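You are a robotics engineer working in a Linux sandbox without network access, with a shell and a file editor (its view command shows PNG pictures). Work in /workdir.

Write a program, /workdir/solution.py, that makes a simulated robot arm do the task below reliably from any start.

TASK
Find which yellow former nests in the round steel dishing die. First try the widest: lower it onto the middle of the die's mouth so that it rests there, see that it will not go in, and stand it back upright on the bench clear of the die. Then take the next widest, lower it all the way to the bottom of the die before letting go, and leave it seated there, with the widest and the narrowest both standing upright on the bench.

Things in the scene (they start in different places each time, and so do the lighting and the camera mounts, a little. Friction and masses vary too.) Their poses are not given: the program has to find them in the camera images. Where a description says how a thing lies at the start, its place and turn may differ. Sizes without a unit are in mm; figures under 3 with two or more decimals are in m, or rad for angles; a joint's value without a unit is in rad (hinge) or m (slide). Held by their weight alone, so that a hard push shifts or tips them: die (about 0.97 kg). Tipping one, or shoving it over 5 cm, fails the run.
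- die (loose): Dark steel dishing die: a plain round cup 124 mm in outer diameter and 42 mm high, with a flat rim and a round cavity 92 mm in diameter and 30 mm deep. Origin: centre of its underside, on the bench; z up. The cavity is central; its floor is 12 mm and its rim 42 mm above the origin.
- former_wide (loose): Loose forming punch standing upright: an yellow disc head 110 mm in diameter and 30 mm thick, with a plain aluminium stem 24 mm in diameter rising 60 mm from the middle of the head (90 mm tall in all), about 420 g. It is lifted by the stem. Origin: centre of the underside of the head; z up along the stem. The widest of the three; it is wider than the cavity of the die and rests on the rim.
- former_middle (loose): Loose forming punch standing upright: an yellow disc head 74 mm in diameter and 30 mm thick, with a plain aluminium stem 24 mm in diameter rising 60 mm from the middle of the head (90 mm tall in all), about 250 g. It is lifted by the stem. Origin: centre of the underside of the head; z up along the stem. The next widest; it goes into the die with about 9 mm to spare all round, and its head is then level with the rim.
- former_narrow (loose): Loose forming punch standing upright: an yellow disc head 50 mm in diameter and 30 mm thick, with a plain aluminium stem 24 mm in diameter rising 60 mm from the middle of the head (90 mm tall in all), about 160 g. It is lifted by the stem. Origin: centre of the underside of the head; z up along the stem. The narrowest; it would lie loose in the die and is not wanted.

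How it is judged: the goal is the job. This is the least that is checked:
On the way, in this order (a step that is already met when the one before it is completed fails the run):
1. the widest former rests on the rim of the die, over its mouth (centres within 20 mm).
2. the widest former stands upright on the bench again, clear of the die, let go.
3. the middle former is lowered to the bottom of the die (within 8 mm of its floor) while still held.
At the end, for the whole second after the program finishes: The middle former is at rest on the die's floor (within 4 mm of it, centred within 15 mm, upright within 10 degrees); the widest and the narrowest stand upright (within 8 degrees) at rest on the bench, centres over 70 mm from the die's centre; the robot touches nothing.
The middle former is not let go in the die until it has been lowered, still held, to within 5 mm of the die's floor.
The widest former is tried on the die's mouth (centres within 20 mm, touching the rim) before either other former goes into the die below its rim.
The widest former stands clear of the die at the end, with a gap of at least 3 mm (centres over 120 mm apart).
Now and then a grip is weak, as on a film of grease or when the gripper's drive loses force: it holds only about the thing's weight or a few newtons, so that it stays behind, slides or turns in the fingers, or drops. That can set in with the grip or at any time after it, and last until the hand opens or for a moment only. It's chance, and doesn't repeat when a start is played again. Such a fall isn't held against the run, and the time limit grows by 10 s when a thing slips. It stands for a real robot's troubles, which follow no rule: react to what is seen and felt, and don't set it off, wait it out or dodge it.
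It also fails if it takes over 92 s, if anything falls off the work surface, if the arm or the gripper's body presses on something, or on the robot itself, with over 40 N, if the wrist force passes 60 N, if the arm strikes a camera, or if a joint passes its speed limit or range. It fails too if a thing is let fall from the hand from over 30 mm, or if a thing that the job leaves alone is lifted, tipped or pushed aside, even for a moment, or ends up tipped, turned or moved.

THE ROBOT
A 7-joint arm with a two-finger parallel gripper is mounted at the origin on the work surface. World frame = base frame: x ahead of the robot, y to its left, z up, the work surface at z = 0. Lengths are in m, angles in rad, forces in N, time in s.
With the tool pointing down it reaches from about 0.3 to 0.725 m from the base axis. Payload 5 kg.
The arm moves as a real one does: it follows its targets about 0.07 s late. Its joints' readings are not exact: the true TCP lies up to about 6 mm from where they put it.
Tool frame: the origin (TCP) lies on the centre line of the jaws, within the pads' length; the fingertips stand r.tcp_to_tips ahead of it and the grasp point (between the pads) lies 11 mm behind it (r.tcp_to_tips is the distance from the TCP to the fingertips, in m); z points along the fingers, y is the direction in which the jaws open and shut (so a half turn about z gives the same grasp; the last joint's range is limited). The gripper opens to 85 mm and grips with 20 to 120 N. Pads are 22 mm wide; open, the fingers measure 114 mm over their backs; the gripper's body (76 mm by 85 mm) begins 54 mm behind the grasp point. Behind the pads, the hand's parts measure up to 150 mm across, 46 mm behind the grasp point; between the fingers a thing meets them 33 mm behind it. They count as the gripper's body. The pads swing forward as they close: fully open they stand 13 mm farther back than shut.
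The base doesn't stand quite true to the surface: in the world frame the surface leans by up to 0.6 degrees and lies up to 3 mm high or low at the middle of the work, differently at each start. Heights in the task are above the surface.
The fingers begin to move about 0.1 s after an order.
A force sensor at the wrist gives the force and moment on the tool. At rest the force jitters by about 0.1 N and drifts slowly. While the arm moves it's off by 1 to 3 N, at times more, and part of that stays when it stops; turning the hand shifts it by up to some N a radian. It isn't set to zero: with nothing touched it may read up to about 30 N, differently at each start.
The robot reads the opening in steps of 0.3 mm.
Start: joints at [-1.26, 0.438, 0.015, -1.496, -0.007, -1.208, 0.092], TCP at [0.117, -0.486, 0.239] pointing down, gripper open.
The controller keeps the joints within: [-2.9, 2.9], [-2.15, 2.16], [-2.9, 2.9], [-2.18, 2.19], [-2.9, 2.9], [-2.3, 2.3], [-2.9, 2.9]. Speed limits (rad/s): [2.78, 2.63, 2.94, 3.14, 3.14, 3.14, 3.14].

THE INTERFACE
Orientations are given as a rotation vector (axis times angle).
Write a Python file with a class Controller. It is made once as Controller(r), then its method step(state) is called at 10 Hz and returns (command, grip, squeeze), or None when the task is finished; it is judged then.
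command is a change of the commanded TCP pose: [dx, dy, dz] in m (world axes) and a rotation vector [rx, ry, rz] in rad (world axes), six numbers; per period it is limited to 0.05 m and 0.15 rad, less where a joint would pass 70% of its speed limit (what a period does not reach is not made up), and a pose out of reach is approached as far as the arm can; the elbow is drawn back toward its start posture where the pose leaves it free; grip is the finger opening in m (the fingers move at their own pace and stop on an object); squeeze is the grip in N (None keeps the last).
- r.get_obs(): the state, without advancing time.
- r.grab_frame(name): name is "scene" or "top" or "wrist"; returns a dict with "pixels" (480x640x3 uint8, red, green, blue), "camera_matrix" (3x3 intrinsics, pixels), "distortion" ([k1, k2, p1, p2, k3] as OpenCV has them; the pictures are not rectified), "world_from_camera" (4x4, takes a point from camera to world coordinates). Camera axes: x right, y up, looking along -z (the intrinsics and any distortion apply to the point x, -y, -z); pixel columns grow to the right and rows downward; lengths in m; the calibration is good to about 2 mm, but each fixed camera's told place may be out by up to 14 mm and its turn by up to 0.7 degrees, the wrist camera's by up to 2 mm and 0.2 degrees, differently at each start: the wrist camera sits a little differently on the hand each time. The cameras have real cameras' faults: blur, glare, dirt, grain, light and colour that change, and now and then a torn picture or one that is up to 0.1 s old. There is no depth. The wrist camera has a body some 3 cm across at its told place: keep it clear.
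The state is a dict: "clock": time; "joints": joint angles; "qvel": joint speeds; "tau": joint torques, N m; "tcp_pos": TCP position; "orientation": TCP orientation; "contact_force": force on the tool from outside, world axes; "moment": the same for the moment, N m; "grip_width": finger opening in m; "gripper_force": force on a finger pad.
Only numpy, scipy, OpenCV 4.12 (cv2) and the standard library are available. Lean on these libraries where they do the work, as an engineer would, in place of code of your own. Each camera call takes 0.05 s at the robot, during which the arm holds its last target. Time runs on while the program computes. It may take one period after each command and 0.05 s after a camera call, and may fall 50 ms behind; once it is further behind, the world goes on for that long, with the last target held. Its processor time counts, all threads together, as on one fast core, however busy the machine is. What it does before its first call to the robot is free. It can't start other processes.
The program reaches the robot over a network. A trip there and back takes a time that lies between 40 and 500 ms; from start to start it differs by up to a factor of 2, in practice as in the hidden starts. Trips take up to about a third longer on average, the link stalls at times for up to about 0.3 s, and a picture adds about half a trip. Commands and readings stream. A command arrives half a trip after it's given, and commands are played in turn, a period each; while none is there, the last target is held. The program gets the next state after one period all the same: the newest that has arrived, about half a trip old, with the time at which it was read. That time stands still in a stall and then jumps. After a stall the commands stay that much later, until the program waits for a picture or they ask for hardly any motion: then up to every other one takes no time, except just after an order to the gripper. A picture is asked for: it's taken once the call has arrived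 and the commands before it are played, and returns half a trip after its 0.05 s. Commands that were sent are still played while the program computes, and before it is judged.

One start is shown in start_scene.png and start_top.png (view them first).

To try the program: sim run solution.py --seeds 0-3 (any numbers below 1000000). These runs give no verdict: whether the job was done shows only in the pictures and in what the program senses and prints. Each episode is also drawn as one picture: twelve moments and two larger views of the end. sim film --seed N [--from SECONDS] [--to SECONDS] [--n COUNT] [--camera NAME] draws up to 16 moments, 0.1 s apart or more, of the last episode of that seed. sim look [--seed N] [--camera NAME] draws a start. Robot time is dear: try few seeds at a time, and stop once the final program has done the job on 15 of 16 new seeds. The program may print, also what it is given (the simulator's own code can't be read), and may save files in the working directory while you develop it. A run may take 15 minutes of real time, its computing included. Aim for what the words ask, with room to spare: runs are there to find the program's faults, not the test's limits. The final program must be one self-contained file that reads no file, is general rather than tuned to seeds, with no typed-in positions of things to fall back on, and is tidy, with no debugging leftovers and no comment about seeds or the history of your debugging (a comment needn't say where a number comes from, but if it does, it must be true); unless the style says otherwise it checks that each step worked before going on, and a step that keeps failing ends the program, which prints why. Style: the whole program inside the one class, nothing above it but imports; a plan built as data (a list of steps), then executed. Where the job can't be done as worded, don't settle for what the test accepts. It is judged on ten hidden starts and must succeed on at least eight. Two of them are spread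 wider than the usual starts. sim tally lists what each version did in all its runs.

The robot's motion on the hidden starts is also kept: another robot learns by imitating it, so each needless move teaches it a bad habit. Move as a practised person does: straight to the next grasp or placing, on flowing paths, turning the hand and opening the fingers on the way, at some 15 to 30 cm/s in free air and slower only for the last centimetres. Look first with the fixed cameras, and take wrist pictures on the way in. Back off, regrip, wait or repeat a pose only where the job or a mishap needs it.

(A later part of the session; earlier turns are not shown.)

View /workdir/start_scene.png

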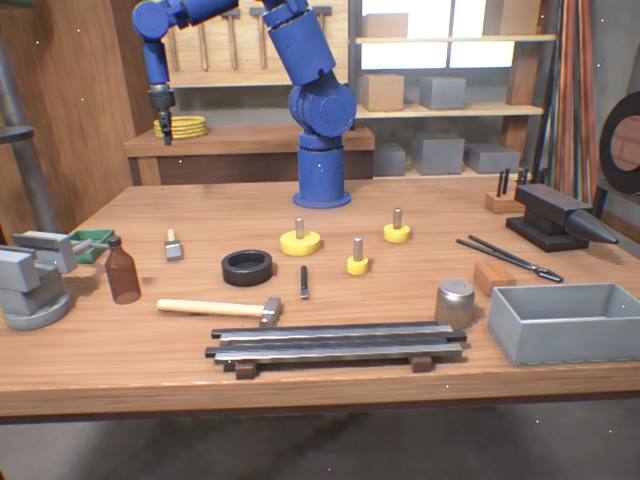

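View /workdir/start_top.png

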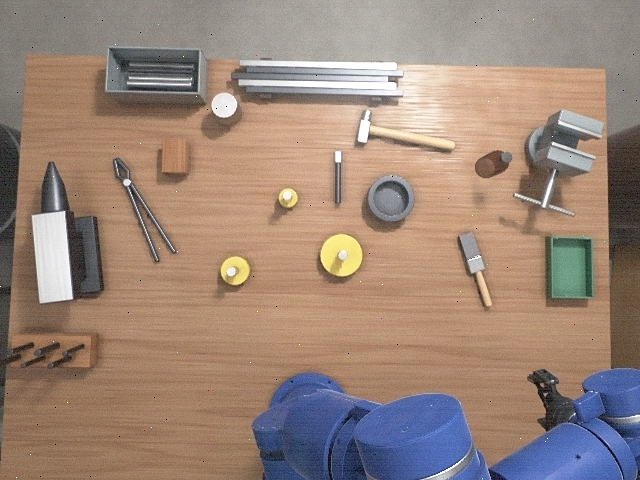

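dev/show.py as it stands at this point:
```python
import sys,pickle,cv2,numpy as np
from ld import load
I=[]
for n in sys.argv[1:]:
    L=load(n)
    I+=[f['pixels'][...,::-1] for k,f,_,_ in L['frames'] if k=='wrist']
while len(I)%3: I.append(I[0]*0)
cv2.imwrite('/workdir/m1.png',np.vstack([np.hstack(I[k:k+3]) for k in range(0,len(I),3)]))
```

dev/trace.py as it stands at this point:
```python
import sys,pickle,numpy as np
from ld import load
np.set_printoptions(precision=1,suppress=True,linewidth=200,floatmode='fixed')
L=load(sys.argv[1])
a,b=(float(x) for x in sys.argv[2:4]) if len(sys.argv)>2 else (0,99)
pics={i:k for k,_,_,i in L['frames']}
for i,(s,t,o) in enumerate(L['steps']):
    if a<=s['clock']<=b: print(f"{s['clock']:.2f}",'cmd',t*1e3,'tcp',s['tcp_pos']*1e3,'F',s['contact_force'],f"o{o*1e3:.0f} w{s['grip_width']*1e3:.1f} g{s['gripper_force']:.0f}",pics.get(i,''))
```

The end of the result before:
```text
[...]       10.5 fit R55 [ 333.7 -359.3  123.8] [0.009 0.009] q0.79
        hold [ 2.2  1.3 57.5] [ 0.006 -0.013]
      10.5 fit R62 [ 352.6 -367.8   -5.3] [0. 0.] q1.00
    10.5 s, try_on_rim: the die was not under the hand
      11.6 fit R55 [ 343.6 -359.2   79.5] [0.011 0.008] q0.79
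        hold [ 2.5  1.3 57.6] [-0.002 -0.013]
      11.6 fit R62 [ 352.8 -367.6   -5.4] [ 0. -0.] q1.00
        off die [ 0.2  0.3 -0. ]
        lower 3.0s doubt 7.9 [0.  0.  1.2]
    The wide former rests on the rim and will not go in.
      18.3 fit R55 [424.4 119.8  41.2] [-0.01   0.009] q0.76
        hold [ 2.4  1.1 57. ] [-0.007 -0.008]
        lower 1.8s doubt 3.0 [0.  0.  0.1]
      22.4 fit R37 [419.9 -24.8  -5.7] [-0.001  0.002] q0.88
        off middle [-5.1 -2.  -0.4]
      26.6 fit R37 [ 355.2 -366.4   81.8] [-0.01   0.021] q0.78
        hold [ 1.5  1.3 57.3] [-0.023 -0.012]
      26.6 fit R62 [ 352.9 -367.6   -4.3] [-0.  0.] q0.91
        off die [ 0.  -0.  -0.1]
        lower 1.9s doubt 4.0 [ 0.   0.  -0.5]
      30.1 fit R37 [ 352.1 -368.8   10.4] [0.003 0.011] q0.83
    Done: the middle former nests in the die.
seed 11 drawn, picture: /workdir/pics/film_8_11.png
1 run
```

```bash
cd /workdir; python3 dev/show.py 3 5; python3 dev/trace.py 3 4 30
```

View /workdir/m1.png

View /workdir/pics/film_7_3.png

```text
4.02 cmd [620.0  45.0 150.0] tcp [611.3  35.2 167.9] F [ 1.0 -0.3 -8.9] o52 w51.9 g0 
4.09 cmd [620.0  45.0 150.0] tcp [618.4  43.8 162.4] F [ 1.3 -2.0 -8.7] o52 w51.9 g0 
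4.21 cmd [619.8  44.8 149.3] tcp [619.9  50.4 154.0] F [-0.6 -0.3 -8.4] o52 w51.9 g0 wrist
4.58 cmd [618.4  43.5 144.9] tcp [620.0  41.9 152.4] F [-0.1 -1.1 -7.8] o52 w51.9 g0 
4.67 cmd [615.3  40.7 134.5] tcp [619.3  43.0 151.1] F [-0.2 -2.0 -7.2] o52 w51.9 g0 
4.73 cmd [611.8  37.4 119.5] tcp [618.7  44.9 150.2] F [ 0.7 -1.6 -7.0] o52 w51.9 g0 
4.73 cmd [609.1  34.9 103.1] tcp [618.7  44.9 150.2] F [ 0.7 -1.6 -7.0] o52 w51.9 g0 
4.97 cmd [607.2  33.2  86.4] tcp [619.2  41.1 139.2] F [-1.1 -2.2 -8.7] o52 w51.9 g0 
5.08 cmd [606.3  32.4  70.7] tcp [615.0  38.4 128.5] F [ 0.4 -1.5 -8.6] o52 w51.9 g0 
5.14 cmd [606.2  32.2  59.5] tcp [613.4  37.3 119.0] F [-1.1 -2.4 -8.0] o52 w51.9 g0 
5.26 cmd [606.2  32.2  54.7] tcp [609.2  33.4  99.1] F [ 0.5 -1.4 -7.0] o52 w51.9 g0 
5.34 cmd [606.2  32.2  53.9] tcp [607.5  31.7  85.0] F [-0.5 -1.6 -8.6] o52 w51.9 g0 
5.47 cmd [606.2  32.2  53.9] tcp [606.0  31.1  64.9] F [-0.3 -2.4 -8.7] o0 w51.9 g0 
5.54 cmd [606.2  32.2  53.9] tcp [605.5  31.4  57.9] F [-1.6 -1.7 -8.3] o0 w51.9 g0 
5.67 cmd [606.2  32.2  53.9] tcp [604.8  32.0  52.8] F [-0.3 -1.8 -8.5] o0 w51.9 g0 
5.77 cmd [606.2  32.2  53.9] tcp [604.2  32.1  52.8] F [-0.1 -2.1 -7.5] o0 w51.3 g0 
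5.83 cmd [606.2  32.2  53.9] tcp [603.6  31.9  52.8] F [-0.1 -1.6 -7.9] o0 w42.6 g0 
5.96 cmd [606.2  32.2  53.9] tcp [603.9  31.8  53.6] F [-0.7 -3.7 -7.0] o0 w23.7 g4 
6.07 cmd [606.2  32.2  54.9] tcp [605.5  31.8  54.9] F [ -0.5  -1.6 -11.4] o0 w23.4 g24 
6.15 cmd [606.2  32.2  60.2] tcp [606.1  31.9  55.4] F [ -0.4  -1.3 -11.9] o0 w23.4 g24 
6.27 cmd [606.2  32.2  73.6] tcp [606.1  31.9  54.9] F [ -0.0  -2.2 -11.9] o0 w23.4 g24 
6.37 cmd [606.2  32.2  95.1] tcp [606.1  32.0  54.6] F [ -0.3  -1.3 -12.1] o0 w23.4 g24 
6.44 cmd [605.9  31.9 121.7] tcp [606.8  32.3  55.2] F [ -0.2  -1.4 -11.9] o0 w23.4 g24 
6.58 cmd [602.3  27.1 147.9] tcp [604.2  32.2  60.3] F [ -0.3  -2.2 -15.2] o0 w23.4 g24 
6.65 cmd [593.1  15.1 168.0] tcp [603.2  32.0  71.4] F [ -1.4  -3.1 -16.0] o0 w23.4 g24 
6.77 cmd [579.0  -3.4 179.2] tcp [604.5  32.0 100.4] F [  2.1  -0.5 -13.0] o0 w23.4 g24 
6.85 cmd [562.5 -25.1 182.0] tcp [605.3  31.5 124.3] F [  1.8  -1.5 -10.7] o0 w23.4 g24 
6.97 cmd [545.6 -47.2 182.0] tcp [600.8  27.3 156.0] F [ -1.5  -1.4 -13.5] o0 w23.4 g24 
7.07 cmd [528.7 -69.3 182.0] tcp [594.8  16.1 173.7] F [  1.3   0.7 -10.2] o0 w23.4 g24 
7.17 cmd [511.8 -91.5 182.0] tcp [576.9  -5.4 182.3] F [  1.1  -0.9 -10.3] o0 w23.4 g24 
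7.27 cmd [ 494.9 -113.6  182.0] tcp [557.8 -29.6 183.4] F [ 0.1 -3.9 -9.1] o0 w23.4 g24 
7.38 cmd [ 478.0 -135.7  182.0] tcp [538.8 -54.7 182.7] F [ -1.3  -1.4 -10.8] o0 w23.4 g24 
7.47 cmd [ 461.2 -157.9  182.0] tcp [523.6 -75.0 182.5] F [  0.8  -2.6 -11.8] o0 w23.4 g24 
7.57 cmd [ 444.3 -180.0  182.0] tcp [507.1 -97.1 182.5] F [  1.1  -1.9 -10.7] o0 w23.4 g24 
7.67 cmd [ 427.4 -202.1  182.0] tcp [ 490.5 -119.4  182.7] F [  1.2  -1.7 -11.3] o0 w23.4 g24 
7.77 cmd [ 410.8 -223.9  179.9] tcp [ 473.8 -141.7  182.8] F [ -2.3  -1.2 -12.8] o0 w23.4 g24 
7.87 cmd [ 396.5 -242.6  172.5] tcp [ 457.2 -164.1  182.9] F [ -2.8  -2.2 -11.9] o0 w23.4 g24 
7.97 cmd [ 388.2 -253.5  159.4] tcp [ 440.5 -186.4  182.9] F [ -0.9  -3.1 -11.3] o0 w23.4 g24 
8.07 cmd [ 386.2 -256.1  147.2] tcp [ 424.2 -208.8  182.5] F [-1.4 -1.2 -9.9] o0 w23.4 g24 
8.17 cmd [ 386.2 -256.2  141.9] tcp [ 409.2 -230.5  179.6] F [  0.2  -4.0 -11.2] o0 w23.4 g24 
8.26 cmd [ 386.2 -256.2  140.9] tcp [ 398.5 -247.2  174.4] F [ -0.5  -2.6 -11.4] o0 w23.4 g24 
8.38 cmd [ 386.2 -256.2  140.9] tcp [ 390.8 -257.4  160.5] F [ -1.6  -2.7 -12.3] o0 w23.4 g24 
8.43 cmd [ 386.3 -256.1  140.3] tcp [ 389.5 -257.7  152.9] F [  0.5  -3.1 -13.2] o0 w23.4 g24 wrist
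8.85 cmd [ 387.4 -255.9  136.6] tcp [ 385.6 -257.1  141.5] F [ -0.3  -1.9 -11.9] o0 w23.4 g24 
8.93 cmd [ 389.6 -255.5  127.5] tcp [ 385.4 -257.1  141.3] F [ -0.4  -2.0 -12.0] o0 w23.4 g24 
9.03 cmd [ 391.5 -255.2  115.1] tcp [ 386.3 -256.3  140.7] F [ -0.7  -1.7 -12.1] o0 w23.4 g24 
9.15 cmd [ 392.1 -255.1  105.7] tcp [ 388.8 -256.1  139.4] F [  0.0  -2.5 -11.5] o0 w23.4 g24 
9.23 cmd [ 392.1 -255.1  101.8] tcp [ 391.1 -256.7  134.7] F [  0.6  -1.3 -11.5] o0 w23.4 g24 
9.36 cmd [ 392.1 -255.1  101.2] tcp [ 392.6 -255.9  118.4] F [  0.8  -1.7 -10.9] o0 w23.4 g24 
9.43 cmd [ 392.1 -255.1  101.1] tcp [ 391.6 -254.6  107.9] F [  1.8  -0.4 -11.8] o0 w23.4 g24 
9.55 cmd [ 392.1 -255.1  100.3] tcp [ 390.3 -254.0   99.6] F [  0.0  -1.8 -13.4] o0 w23.4 g24 
9.62 cmd [ 392.1 -255.1   99.5] tcp [ 390.7 -254.5   99.2] F [  0.0  -2.0 -12.3] o0 w23.4 g24 
9.76 cmd [ 392.1 -255.1   98.7] tcp [ 391.0 -255.2   99.2] F [ -0.5  -2.1 -11.9] o0 w23.4 g24 
9.84 cmd [ 392.1 -255.1   97.9] tcp [ 391.7 -255.4   99.1] F [  0.1  -2.2 -11.8] o0 w23.4 g24 
9.95 cmd [ 392.1 -255.1   97.1] tcp [ 391.6 -255.1   98.6] F [ -0.3  -1.9 -12.2] o0 w23.4 g24 
10.04 cmd [ 392.1 -255.1   96.3] tcp [ 391.6 -255.1   98.2] F [ -0.4  -1.6 -11.7] o0 w23.4 g24 
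10.14 cmd [ 392.1 -255.1   95.5] tcp [ 391.8 -255.3   97.9] F [ -0.1  -1.8 -12.1] o0 w23.4 g24 
10.26 cmd [ 392.1 -255.1   95.1] tcp [ 392.1 -255.5   97.6] F [ -0.2  -2.2 -11.8] o0 w23.4 g24 
10.35 cmd [ 392.1 -255.1   94.8] tcp [ 392.3 -255.5   97.3] F [ -0.4  -1.9 -12.1] o0 w23.4 g24 
10.45 cmd [ 392.1 -255.1   94.5] tcp [ 392.6 -255.6   97.0] F [ -0.2  -1.9 -12.1] o0 w23.4 g24 
10.55 cmd [ 392.1 -255.1   94.3] tcp [ 392.6 -255.7   96.8] F [ -0.1  -1.7 -12.2] o0 w23.4 g24 
10.64 cmd [ 392.1 -255.1   94.1] tcp [ 392.7 -255.7   96.6] F [ -0.1  -1.9 -12.0] o0 w23.4 g24 
10.73 cmd [ 392.1 -255.1   94.0] tcp [ 392.8 -255.7   96.5] F [ -0.3  -1.7 -12.0] o0 w23.4 g24 
10.85 cmd [ 392.1 -255.1   93.8] tcp [ 392.8 -255.8   96.3] F [ -0.1  -2.0 -11.9] o0 w23.4 g24 
10.96 cmd [ 392.1 -255.1   93.6] tcp [ 392.8 -255.8   96.1] F [ -0.1  -2.1 -12.1] o0 w23.4 g24 
11.03 cmd [ 392.1 -255.1   93.5] tcp [ 392.9 -255.8   96.1] F [ -0.1  -1.9 -11.7] o0 w23.4 g24 
11.15 cmd [ 392.1 -255.1   93.1] tcp [ 392.8 -255.7   95.6] F [ -0.2  -1.9 -12.2] o0 w23.4 g24 
11.25 cmd [ 392.1 -255.1   92.3] tcp [ 392.4 -255.5   94.7] F [ -0.6  -1.8 -12.3] o0 w23.4 g24 
11.35 cmd [ 392.1 -255.1   91.6] tcp [ 392.2 -255.4   94.1] F [ -0.0  -2.1 -10.4] o0 w23.4 g24 
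11.43 cmd [ 392.1 -255.1   91.4] tcp [ 392.3 -255.6   93.9] F [ 0.2 -2.0 -7.9] o0 w23.4 g24 
11.53 cmd [ 392.1 -255.1   93.1] tcp [ 392.5 -255.7   93.7] F [-0.8  1.6 15.3] o0 w23.4 g26 
11.65 cmd [ 392.1 -255.1   93.1] tcp [ 392.5 -255.7   93.6] F [-3.3  4.1 28.1] o0 w23.4 g27 
11.73 cmd [ 392.1 -255.1   93.1] tcp [ 392.5 -255.8   93.6] F [-4.5  5.3 31.0] o0 w23.4 g28 
11.83 cmd [ 392.1 -255.1   93.1] tcp [ 392.5 -255.8   93.6] F [-4.4  5.0 31.8] o0 w23.4 g28 
11.94 cmd [ 392.1 -255.1   93.1] tcp [ 392.5 -255.8   93.6] F [-5.9  7.1 35.1] o0 w23.4 g28 
12.03 cmd [ 392.1 -255.1   93.9] tcp [ 392.5 -255.9   93.6] F [-5.6  6.8 36.6] o0 w23.4 g28 
12.15 cmd [ 392.1 -255.1   99.1] tcp [ 392.6 -255.9   93.5] F [-5.8  7.3 39.0] o0 w23.4 g28 
12.25 cmd [ 392.1 -255.1  111.9] tcp [ 392.6 -256.0   93.5] F [-1.7  3.6 25.6] o0 w23.4 g27 
12.35 cmd [ 393.3 -253.5  132.3] tcp [ 392.7 -256.1   93.5] F [-4.4  4.8 30.0] o0 w23.4 g28 
12.45 cmd [ 398.5 -246.4  155.2] tcp [ 392.4 -256.0   94.1] F [  1.5  -2.9 -12.4] o0 w23.4 g24 
12.54 cmd [ 409.2 -231.9  171.9] tcp [ 387.2 -253.0   99.5] F [ -1.2  -1.9 -14.4] o0 w23.4 g24 
12.64 cmd [ 423.8 -211.9  179.9] tcp [ 386.7 -251.8  116.7] F [ -1.2  -2.1 -11.4] o0 w23.4 g24 
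12.76 cmd [ 439.9 -190.1  181.0] tcp [ 392.0 -250.0  145.3] F [-0.0 -3.6 -9.8] o0 w23.4 g24 
12.83 cmd [ 456.0 -168.1  181.0] tcp [ 399.5 -243.5  161.5] F [  0.2  -1.0 -10.0] o0 w23.4 g24 
12.93 cmd [ 472.2 -146.2  181.0] tcp [ 413.9 -226.7  175.0] F [ -0.5  -2.4 -10.5] o0 w23.4 g24 
13.04 cmd [ 488.3 -124.2  181.0] tcp [ 432.0 -202.3  179.7] F [ -0.7  -1.7 -10.5] o0 w23.4 g24 
13.15 cmd [ 504.4 -102.3  181.0] tcp [ 450.2 -177.3  181.6] F [  1.8  -2.1 -10.9] o0 w23.4 g24 
13.25 cmd [520.6 -80.3 181.0] tcp [ 466.5 -155.2  181.7] F [  0.0   0.8 -11.5] o0 w23.4 g24 
13.35 cmd [536.7 -58.3 181.0] tcp [ 482.7 -133.5  181.3] F [  0.2  -1.1 -14.3] o0 w23.4 g24 
13.44 cmd [552.9 -36.4 181.0] tcp [ 497.6 -113.5  181.2] F [ -0.3  -1.1 -13.2] o0 w23.4 g24 
13.53 cmd [569.0 -14.5 180.4] tcp [512.6 -93.5 181.3] F [  0.1  -0.5 -12.2] o0 w23.4 g24 
13.65 cmd [584.1   6.1 173.9] tcp [531.7 -68.1 181.4] F [  0.0  -3.1 -10.5] o0 w23.4 g24 
13.72 cmd [595.6  21.7 158.6] tcp [543.9 -51.7 181.5] F [ -1.3  -2.5 -12.7] o0 w23.4 g24 
13.85 cmd [601.7  30.0 136.8] tcp [564.5 -24.4 181.2] F [ -0.1  -3.1 -12.8] o0 w23.4 g24 
13.96 cmd [603.4  32.3 116.7] tcp [582.7  -1.3 176.8] F [-0.2 -0.3 -9.2] o0 w23.4 g24 
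14.05 cmd [603.4  32.4 104.0] tcp [592.6  14.9 165.0] F [ 0.3 -0.8 -9.4] o0 w23.4 g24 
14.14 cmd [603.4  32.4  98.8] tcp [598.8  25.6 145.7] F [  0.8  -0.3 -12.0] o0 w23.4 g24 
14.25 cmd [603.4  32.4  97.9] tcp [604.2  31.1 123.0] F [  0.4  -0.9 -12.7] o0 w23.4 g24 
14.36 cmd [603.4  32.4  97.9] tcp [603.1  33.1 105.6] F [  0.2  -2.3 -13.4] o0 w23.4 g24 
14.44 cmd [603.4  32.4  97.2] tcp [602.5  33.6  99.5] F [ -0.4  -1.8 -12.3] o0 w23.4 g24 wrist
14.81 cmd [603.4  32.4  93.2] tcp [603.1  30.7  99.2] F [ -0.0  -2.0 -12.2] o0 w23.4 g24 
14.92 cmd [603.3  32.4  83.4] tcp [602.9  31.5  99.0] F [ -0.8  -2.0 -11.8] o0 w23.4 g24 
15.01 cmd [603.3  32.4  70.4] tcp [602.5  32.2  97.7] F [ -0.8  -1.7 -11.5] o0 w23.4 g24 
15.12 cmd [603.2  32.4  60.6] tcp [603.7  32.2  94.4] F [ -0.8  -1.2 -10.5] o0 w23.4 g24 
15.19 cmd [603.2  32.4  56.6] tcp [605.9  32.2  90.2] F [ -0.3  -0.4 -12.0] o0 w23.4 g24 
15.32 cmd [603.2  32.4  55.9] tcp [607.1  32.1  75.2] F [ -0.6  -1.6 -10.2] o0 w23.4 g24 
15.43 cmd [603.2  32.4  55.8] tcp [602.9  31.9  60.3] F [ -0.2  -1.5 -13.0] o0 w23.4 g24 
15.48 cmd [603.2  32.4  55.0] tcp [601.7  31.9  55.7] F [ -1.4  -2.3 -12.2] o0 w23.4 g24 
15.61 cmd [603.2  32.4  54.2] tcp [602.0  32.0  54.0] F [ -0.5  -1.7 -11.7] o0 w23.4 g24 
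15.72 cmd [603.2  32.4  53.4] tcp [601.7  32.0  54.0] F [ -0.2  -1.8 -11.8] o0 w23.4 g24 
15.82 cmd [603.2  32.4  52.6] tcp [601.9  31.9  54.1] F [ -0.2  -1.5 -11.6] o0 w23.4 g24 
15.92 cmd [603.2  32.4  51.8] tcp [602.0  31.9  54.2] F [ -0.5  -1.2 -11.7] o0 w23.4 g24 
16.01 cmd [603.2  32.4  51.7] tcp [602.2  31.9  54.2] F [ -0.3  -1.8 -11.8] o0 w23.4 g24 
16.12 cmd [603.2  32.4  51.6] tcp [602.4  31.9  54.3] F [ -0.5  -1.7 -11.3] o0 w23.4 g24 
16.22 cmd [603.2  32.4  51.2] tcp [602.9  32.0  53.7] F [-0.3 -0.7 -7.7] o0 w23.4 g24 
16.31 cmd [603.2  32.4  53.0] tcp [603.7  31.8  53.6] F [-4.0 -1.1  5.9] o0 w23.4 g26 
16.42 cmd [603.2  32.4  53.0] tcp [603.8  31.8  53.6] F [-3.6 -0.6  8.3] o52 w23.4 g26 
16.52 cmd [603.2  32.4  53.0] tcp [603.8  31.8  53.6] F [-4.9 -1.0  9.6] o52 w23.4 g26 
16.59 cmd [603.2  32.4  53.0] tcp [603.9  31.8  53.6] F [-1.8 -2.5 -3.9] o52 w23.4 g25 
16.72 cmd [603.2  32.4  53.8] tcp [603.9  32.0  53.8] F [-0.3 -1.8 -7.9] o52 w29.3 g0 
16.79 cmd [603.2  32.4  58.9] tcp [604.2  32.2  54.1] F [-0.4 -2.0 -8.0] o52 w40.3 g0 
16.79 cmd [603.2  32.4  71.2] tcp [604.2  32.2  54.1] F [-0.4 -2.0 -8.0] o52 w40.3 g0 
17.01 cmd [603.2  32.4  91.4] tcp [604.6  32.2  54.1] F [-0.1 -1.8 -8.2] o52 w51.9 g0 
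17.11 cmd [601.5  34.4 116.3] tcp [603.7  32.0  54.4] F [-0.2 -1.0 -8.4] o52 w51.9 g0 
17.19 cmd [594.8  42.2 139.1] tcp [600.6  31.1  56.4] F [-1.5 -2.4 -9.1] o52 w51.9 g0 
17.30 cmd [582.5  56.5 154.5] tcp [599.0  29.7  71.1] F [-0.5 -1.5 -8.2] o52 w51.9 g0 
17.42 cmd [566.2  75.4 161.2] tcp [600.1  31.0  99.5] F [ 0.1 -0.9 -8.1] o52 w51.9 g0 
17.52 cmd [548.7  95.6 161.9] tcp [598.4  34.6 125.4] F [ 0.1 -1.5 -8.0] o52 w51.9 g0 
17.59 cmd [531.2 115.9 161.9] tcp [595.9  39.9 143.2] F [ 3.0 -2.2 -6.3] o52 w51.9 g0 
17.72 cmd [513.7 136.3 161.9] tcp [580.4  59.6 160.6] F [ 0.5 -3.2 -8.2] o52 w51.9 g0 
17.82 cmd [496.2 156.6 161.9] tcp [558.0  83.7 163.9] F [ 0.9 -1.0 -7.2] o52 w51.9 g0 
17.92 cmd [478.6 176.9 161.9] tcp [541.0 104.8 163.3] F [-0.9 -3.1 -7.5] o52 w51.9 g0 
18.02 cmd [461.1 197.3 161.9] tcp [523.1 126.3 162.6] F [-2.1 -4.1 -6.3] o52 w51.9 g0 
18.12 cmd [443.6 217.6 161.9] tcp [505.6 146.6 162.6] F [ 1.2 -1.0 -7.8] o52 w51.9 g0 
18.22 cmd [426.1 237.9 161.9] tcp [488.3 166.1 162.8] F [ 1.5 -2.3 -7.9] o52 w51.9 g0 
18.32 cmd [408.5 258.2 161.9] tcp [469.8 186.7 163.0] F [ 1.6 -1.7 -6.9] o52 w51.9 g0 
18.42 cmd [391.0 278.6 161.9] tcp [454.2 203.8 163.2] F [-0.4 -1.4 -8.1] o52 w51.9 g0 
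18.52 cmd [373.5 298.8 161.8] tcp [437.4 222.6 163.4] F [  1.6   1.0 -10.9] o52 w51.9 g0 
18.62 cmd [357.1 318.0 160.5] tcp [419.9 243.3 163.4] F [-1.4 -2.5 -8.1] o52 w51.9 g0 
18.70 cmd [344.3 332.8 157.4] tcp [405.1 261.0 163.4] F [ 0.3 -3.0 -6.4] o52 w51.9 g0 
18.82 cmd [337.3 340.9 152.3] tcp [384.4 285.4 163.3] F [ 0.5 -0.5 -7.9] o52 w51.9 g0 
18.89 cmd [336.2 342.2 147.8] tcp [371.2 300.9 163.0] F [ 0.4 -1.5 -9.6] o52 w51.9 g0 
18.97 cmd [336.2 342.2 146.9] tcp [358.9 315.7 162.2] F [-0.4 -0.3 -9.1] o52 w51.9 g0 
18.97 cmd [336.2 342.2 146.9] tcp [358.9 315.7 162.2] F [-0.4 -0.3 -9.1] o52 w51.9 g0 
19.23 cmd [336.3 342.2 146.2] tcp [337.3 342.1 156.3] F [-1.1 -1.7 -7.6] o52 w51.9 g0 wrist
19.71 cmd [337.0 341.9 142.0] tcp [336.2 340.0 146.6] F [-0.7 -1.8 -7.9] o52 w51.9 g0 
19.79 cmd [338.5 341.5 131.7] tcp [336.0 340.2 146.6] F [-0.5 -1.6 -7.8] o52 w51.9 g0 
19.90 cmd [340.1 340.9 116.9] tcp [335.2 341.3 146.3] F [-1.4 -1.5 -7.9] o52 w51.9 g0 
20.01 cmd [341.4 340.5 100.9] tcp [337.0 341.9 143.1] F [-1.3 -3.1 -7.3] o52 w51.9 g0 
20.10 cmd [342.2 340.3  84.9] tcp [340.3 343.0 135.9] F [-0.5 -1.7 -8.3] o52 w51.9 g0 
20.19 cmd [342.5 340.1  70.0] tcp [342.4 343.9 125.5] F [ 0.4 -0.9 -6.9] o52 w51.9 g0 
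20.31 cmd [342.6 340.1  59.6] tcp [342.9 342.9 106.4] F [ 0.5 -2.3 -7.4] o52 w51.9 g0 
20.42 cmd [342.6 340.1  55.3] tcp [343.4 341.8  88.1] F [-1.0 -1.8 -7.8] o52 w51.9 g0 
20.51 cmd [342.6 340.1  54.6] tcp [343.6 341.4  73.7] F [-1.8 -0.9 -8.9] o52 w51.9 g0 
20.62 cmd [342.6 340.1  54.6] tcp [343.1 340.4  60.5] F [-0.1 -0.3 -8.8] o0 w51.9 g0 
20.72 cmd [342.6 340.1  54.6] tcp [342.6 339.4  54.6] F [-0.0 -1.3 -8.8] o0 w51.9 g0 
20.81 cmd [342.6 340.1  54.6] tcp [342.4 339.5  54.1] F [-0.8 -1.5 -8.1] o0 w51.9 g0 
20.91 cmd [342.6 340.1  54.6] tcp [342.0 339.1  54.2] F [-0.8 -1.8 -8.0] o0 w47.4 g0 
21.00 cmd [342.6 340.1  54.6] tcp [341.6 338.6  54.3] F [-0.4 -1.6 -8.0] o0 w33.8 g0 
21.10 cmd [342.6 340.1  55.5] tcp [341.3 338.2  54.5] F [ 0.1 -0.2 -4.7] o0 w23.4 g22 
21.19 cmd [342.6 340.1  60.8] tcp [341.5 338.5  54.9] F [ -1.0  -1.5 -10.7] o0 w23.4 g22 
21.30 cmd [342.6 340.1  73.6] tcp [342.6 339.7  55.9] F [ -0.8  -0.8 -10.7] o0 w23.4 g22 
21.39 cmd [342.6 340.1  94.4] tcp [343.2 340.6  56.5] F [ -0.5  -1.5 -10.8] o0 w23.4 g22 
21.51 cmd [342.6 339.8 120.5] tcp [342.8 340.3  57.8] F [  0.6  -1.0 -11.2] o0 w23.4 g22 
21.60 cmd [343.1 334.4 146.4] tcp [340.4 337.5  63.6] F [ -1.8  -2.2 -12.4] o0 w23.4 g22 
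21.71 cmd [344.3 320.2 166.8] tcp [340.3 337.2  82.8] F [ -2.2  -2.5 -10.4] o0 w23.4 g22 
21.80 cmd [346.3 297.9 178.5] tcp [341.1 337.9 106.8] F [ -0.6  -2.8 -12.4] o0 w23.4 g22 
21.91 cmd [348.5 271.4 182.0] tcp [342.4 336.3 137.0] F [ 0.5 -1.8 -7.3] o0 w23.4 g22 
22.01 cmd [350.9 244.1 182.0] tcp [342.6 328.0 160.1] F [ 0.3 -1.8 -9.3] o0 w23.4 g22 
22.10 cmd [353.3 216.9 182.0] tcp [346.2 314.4 175.9] F [-0.0 -1.4 -7.8] o0 w23.4 g22 
22.21 cmd [355.6 189.6 182.0] tcp [349.2 286.1 183.3] F [ 0.3 -1.8 -8.2] o0 w23.4 g22 
22.30 cmd [358.0 162.4 182.0] tcp [348.8 256.5 183.3] F [ -0.9  -2.8 -10.7] o0 w23.4 g22 
22.38 cmd [360.3 135.1 182.0] tcp [350.8 232.9 182.6] F [ 1.2 -3.2 -8.7] o0 w23.4 g22 
22.52 cmd [362.7 107.8 182.0] tcp [354.3 196.8 182.4] F [ -0.1  -1.3 -11.4] o0 w23.4 g22 
22.60 cmd [365.0  80.6 182.0] tcp [356.5 174.2 182.5] F [  0.5  -4.4 -10.6] o0 w23.4 g22 
22.72 cmd [367.4  53.3 182.0] tcp [359.5 142.5 182.7] F [ -1.1  -0.7 -10.2] o0 w23.4 g22 
22.79 cmd [369.7  26.1 182.0] tcp [361.5 122.0 182.8] F [-2.4 -2.9 -9.4] o0 w23.4 g22 
22.90 cmd [372.1  -1.2 182.0] tcp [364.3  92.5 182.9] F [ -1.3  -3.6 -10.8] o0 w23.4 g22 
23.01 cmd [374.5 -28.5 182.0] tcp [367.4  63.1 183.5] F [ -2.2  -2.4 -11.1] o0 w23.4 g22 
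23.11 cmd [376.8 -55.7 182.0] tcp [369.1  35.7 184.5] F [ -0.8  -2.6 -10.2] o0 w23.4 g22 
23.21 cmd [379.2 -83.0 182.0] tcp [369.8   8.2 184.4] F [  0.6  -2.0 -11.2] o0 w23.4 g22 
23.30 cmd [ 381.5 -110.2  182.0] tcp [373.2 -16.7 184.4] F [ -1.1  -1.5 -10.5] o0 w23.4 g22 
23.41 cmd [ 383.9 -137.5  182.0] tcp [378.3 -46.5 184.4] F [  2.2  -1.2 -11.1] o0 w23.4 g22 
23.51 cmd [ 386.2 -164.7  182.0] tcp [380.5 -73.8 184.4] F [-0.4 -2.5 -8.8] o0 w23.4 g22 
23.61 cmd [ 388.6 -192.0  181.9] tcp [ 383.0 -101.2  184.4] F [ 1.9 -1.7 -9.2] o0 w23.4 g22 
23.71 cmd [ 390.9 -218.7  179.4] tcp [ 385.5 -128.8  184.5] F [  1.3  -1.1 -10.6] o0 w23.4 g22 
23.81 cmd [ 392.9 -241.4  171.3] tcp [ 387.2 -157.6  184.9] F [-0.2 -3.0 -9.0] o0 w23.4 g22 
23.89 cmd [ 393.9 -254.0  157.7] tcp [ 387.9 -182.5  185.5] F [ -0.3  -1.4 -10.2] o0 w23.4 g22 
24.02 cmd [ 394.2 -256.8  145.9] tcp [ 390.4 -217.6  184.3] F [ -0.4  -4.5 -10.1] o0 w23.4 g22 
24.12 cmd [ 394.2 -256.9  140.6] tcp [ 392.2 -241.0  177.7] F [ 2.0 -2.6 -9.7] o0 w23.4 g22 
24.22 cmd [ 394.2 -256.9  139.7] tcp [ 390.9 -255.3  164.6] F [ 0.0 -3.4 -9.4] o0 w23.4 g22 
24.31 cmd [ 394.2 -256.9  139.7] tcp [ 393.7 -261.1  152.6] F [  0.4  -4.0 -11.8] o0 w23.4 g22 
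24.41 cmd [ 394.1 -256.8  139.0] tcp [ 394.5 -258.0  143.3] F [ -0.5  -2.4 -11.5] o0 w23.4 g22 wrist
24.77 cmd [ 393.7 -256.5  135.1] tcp [ 394.6 -256.0  138.8] F [ -0.2  -1.8 -10.8] o0 w23.4 g22 
24.87 cmd [ 393.1 -256.0  125.4] tcp [ 394.4 -256.9  139.6] F [ -0.3  -1.8 -10.3] o0 w23.4 g22 
24.97 cmd [ 392.5 -255.6  111.3] tcp [ 393.9 -257.9  139.1] F [ -0.3  -1.2 -10.3] o0 w23.4 g22 
25.06 cmd [ 392.2 -255.3   96.0] tcp [ 394.6 -257.3  135.8] F [ -0.9  -1.7 -10.5] o0 w23.4 g22 
25.06 cmd [ 392.1 -255.2   81.8] tcp [ 394.6 -257.3  135.8] F [ -0.9  -1.7 -10.5] o0 w23.4 g22 
25.23 cmd [ 392.1 -255.2   72.2] tcp [ 395.1 -256.8  119.8] F [  1.8  -2.7 -11.3] o0 w23.4 g22 
25.38 cmd [ 392.1 -255.2   68.2] tcp [ 394.0 -257.5  105.9] F [-0.5 -2.0 -9.8] o0 w23.4 g22 
25.47 cmd [ 392.1 -255.2   67.5] tcp [ 393.5 -258.0   92.6] F [ -1.0  -2.1 -11.0] o0 w23.4 g22 
25.56 cmd [ 392.1 -255.2   67.4] tcp [ 391.9 -256.6   79.4] F [ -0.6  -2.5 -10.4] o0 w23.4 g22 
25.68 cmd [ 392.1 -255.2   66.9] tcp [ 391.3 -255.5   69.4] F [ -0.1  -1.8 -10.9] o0 w23.4 g22 
25.77 cmd [ 392.1 -255.2   66.1] tcp [ 391.9 -255.3   67.5] F [  0.3  -2.2 -10.2] o0 w23.4 g22 
25.86 cmd [ 392.1 -255.2   65.3] tcp [ 392.0 -255.0   66.8] F [  0.1  -2.0 -10.6] o0 w23.4 g22 
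25.97 cmd [ 392.1 -255.2   64.5] tcp [ 391.5 -255.1   66.0] F [ -0.4  -2.2 -10.5] o0 w23.4 g22 
26.05 cmd [ 392.1 -255.2   63.7] tcp [ 391.4 -254.9   65.2] F [ -0.2  -1.5 -10.3] o0 w23.4 g22 
26.15 cmd [ 392.1 -255.2   62.9] tcp [ 391.3 -254.9   64.4] F [ -0.2  -1.8 -10.9] o0 w23.4 g22 
26.27 cmd [ 392.1 -255.2   62.1] tcp [ 391.7 -255.3   64.4] F [ -0.6  -2.0 -10.5] o0 w23.4 g22 
26.36 cmd [ 392.1 -255.2   61.8] tcp [ 392.0 -255.5   64.3] F [ -0.1  -1.9 -10.6] o0 w23.4 g22 
26.37 cmd [ 392.1 -255.2   61.7] tcp [ 392.0 -255.5   64.3] F [ -0.2  -2.0 -10.9] o0 w23.4 g22 
26.57 cmd [ 392.1 -255.2   60.9] tcp [ 392.2 -255.6   63.0] F [ 0.3 -2.8 -6.4] o0 w23.4 g22 
26.67 cmd [ 392.1 -255.2   62.2] tcp [ 392.5 -255.9   62.8] F [ 0.8 -2.1  2.0] o0 w23.4 g23 
26.77 cmd [ 392.1 -255.2   62.2] tcp [ 392.6 -255.9   62.7] F [ 1.7 -1.1  5.9] o52 w23.4 g23 
26.86 cmd [ 392.1 -255.2   62.2] tcp [ 392.6 -256.0   62.7] F [-0.5 -1.4  6.7] o52 w23.4 g23 
26.98 cmd [ 392.1 -255.2   62.2] tcp [ 392.6 -256.0   62.6] F [-1.7  0.7 11.2] o52 w23.4 g24 
27.04 cmd [ 392.1 -255.2   62.2] tcp [ 392.6 -255.9   62.8] F [-1.0 -1.5 -6.5] o52 w23.4 g22 
27.18 cmd [ 392.1 -255.2   62.9] tcp [ 392.2 -255.6   62.8] F [-0.2 -2.1 -8.1] o52 w34.1 g0 
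27.27 cmd [ 392.1 -255.2   67.5] tcp [ 392.0 -255.5   62.6] F [-0.3 -1.9 -8.0] o52 w47.9 g0 
27.36 cmd [ 392.1 -255.2   78.9] tcp [ 391.9 -255.4   62.6] F [-0.2 -1.7 -8.3] o52 w51.9 g0 
27.47 cmd [ 392.1 -255.2   97.5] tcp [ 391.8 -255.4   62.7] F [-0.4 -2.2 -8.0] o52 w51.9 g0 
27.57 cmd [ 392.1 -255.2  119.8] tcp [ 392.4 -255.8   63.8] F [-0.3 -2.6 -8.9] o52 w51.9 g0 
27.65 cmd [ 392.1 -255.2  138.4] tcp [ 393.2 -256.5   66.6] F [ 0.1 -3.3 -9.0] o52 w51.9 g0 
27.76 cmd [ 392.1 -255.2  149.8] tcp [ 388.5 -253.8   76.7] F [-1.0 -0.9 -9.3] o52 w51.9 g0 
27.87 cmd [ 392.1 -255.2  154.4] tcp [ 389.0 -253.8   96.8] F [-1.8 -2.0 -9.7] o52 w51.9 g0 
27.97 cmd [ 392.1 -255.2  155.2] tcp [ 390.8 -254.6  119.9] F [ 0.8 -1.4 -7.5] o52 w51.9 g0 
28.03 cmd [ 392.1 -255.2  155.2] tcp [ 391.8 -255.2  134.1] F [ 0.4 -3.0 -7.4] o52 w51.9 g0 
28.17 cmd [ 392.1 -255.2  155.2] tcp [ 392.5 -256.1  152.1] F [-0.5 -2.3 -7.5] o52 w51.9 g0 wrist
```

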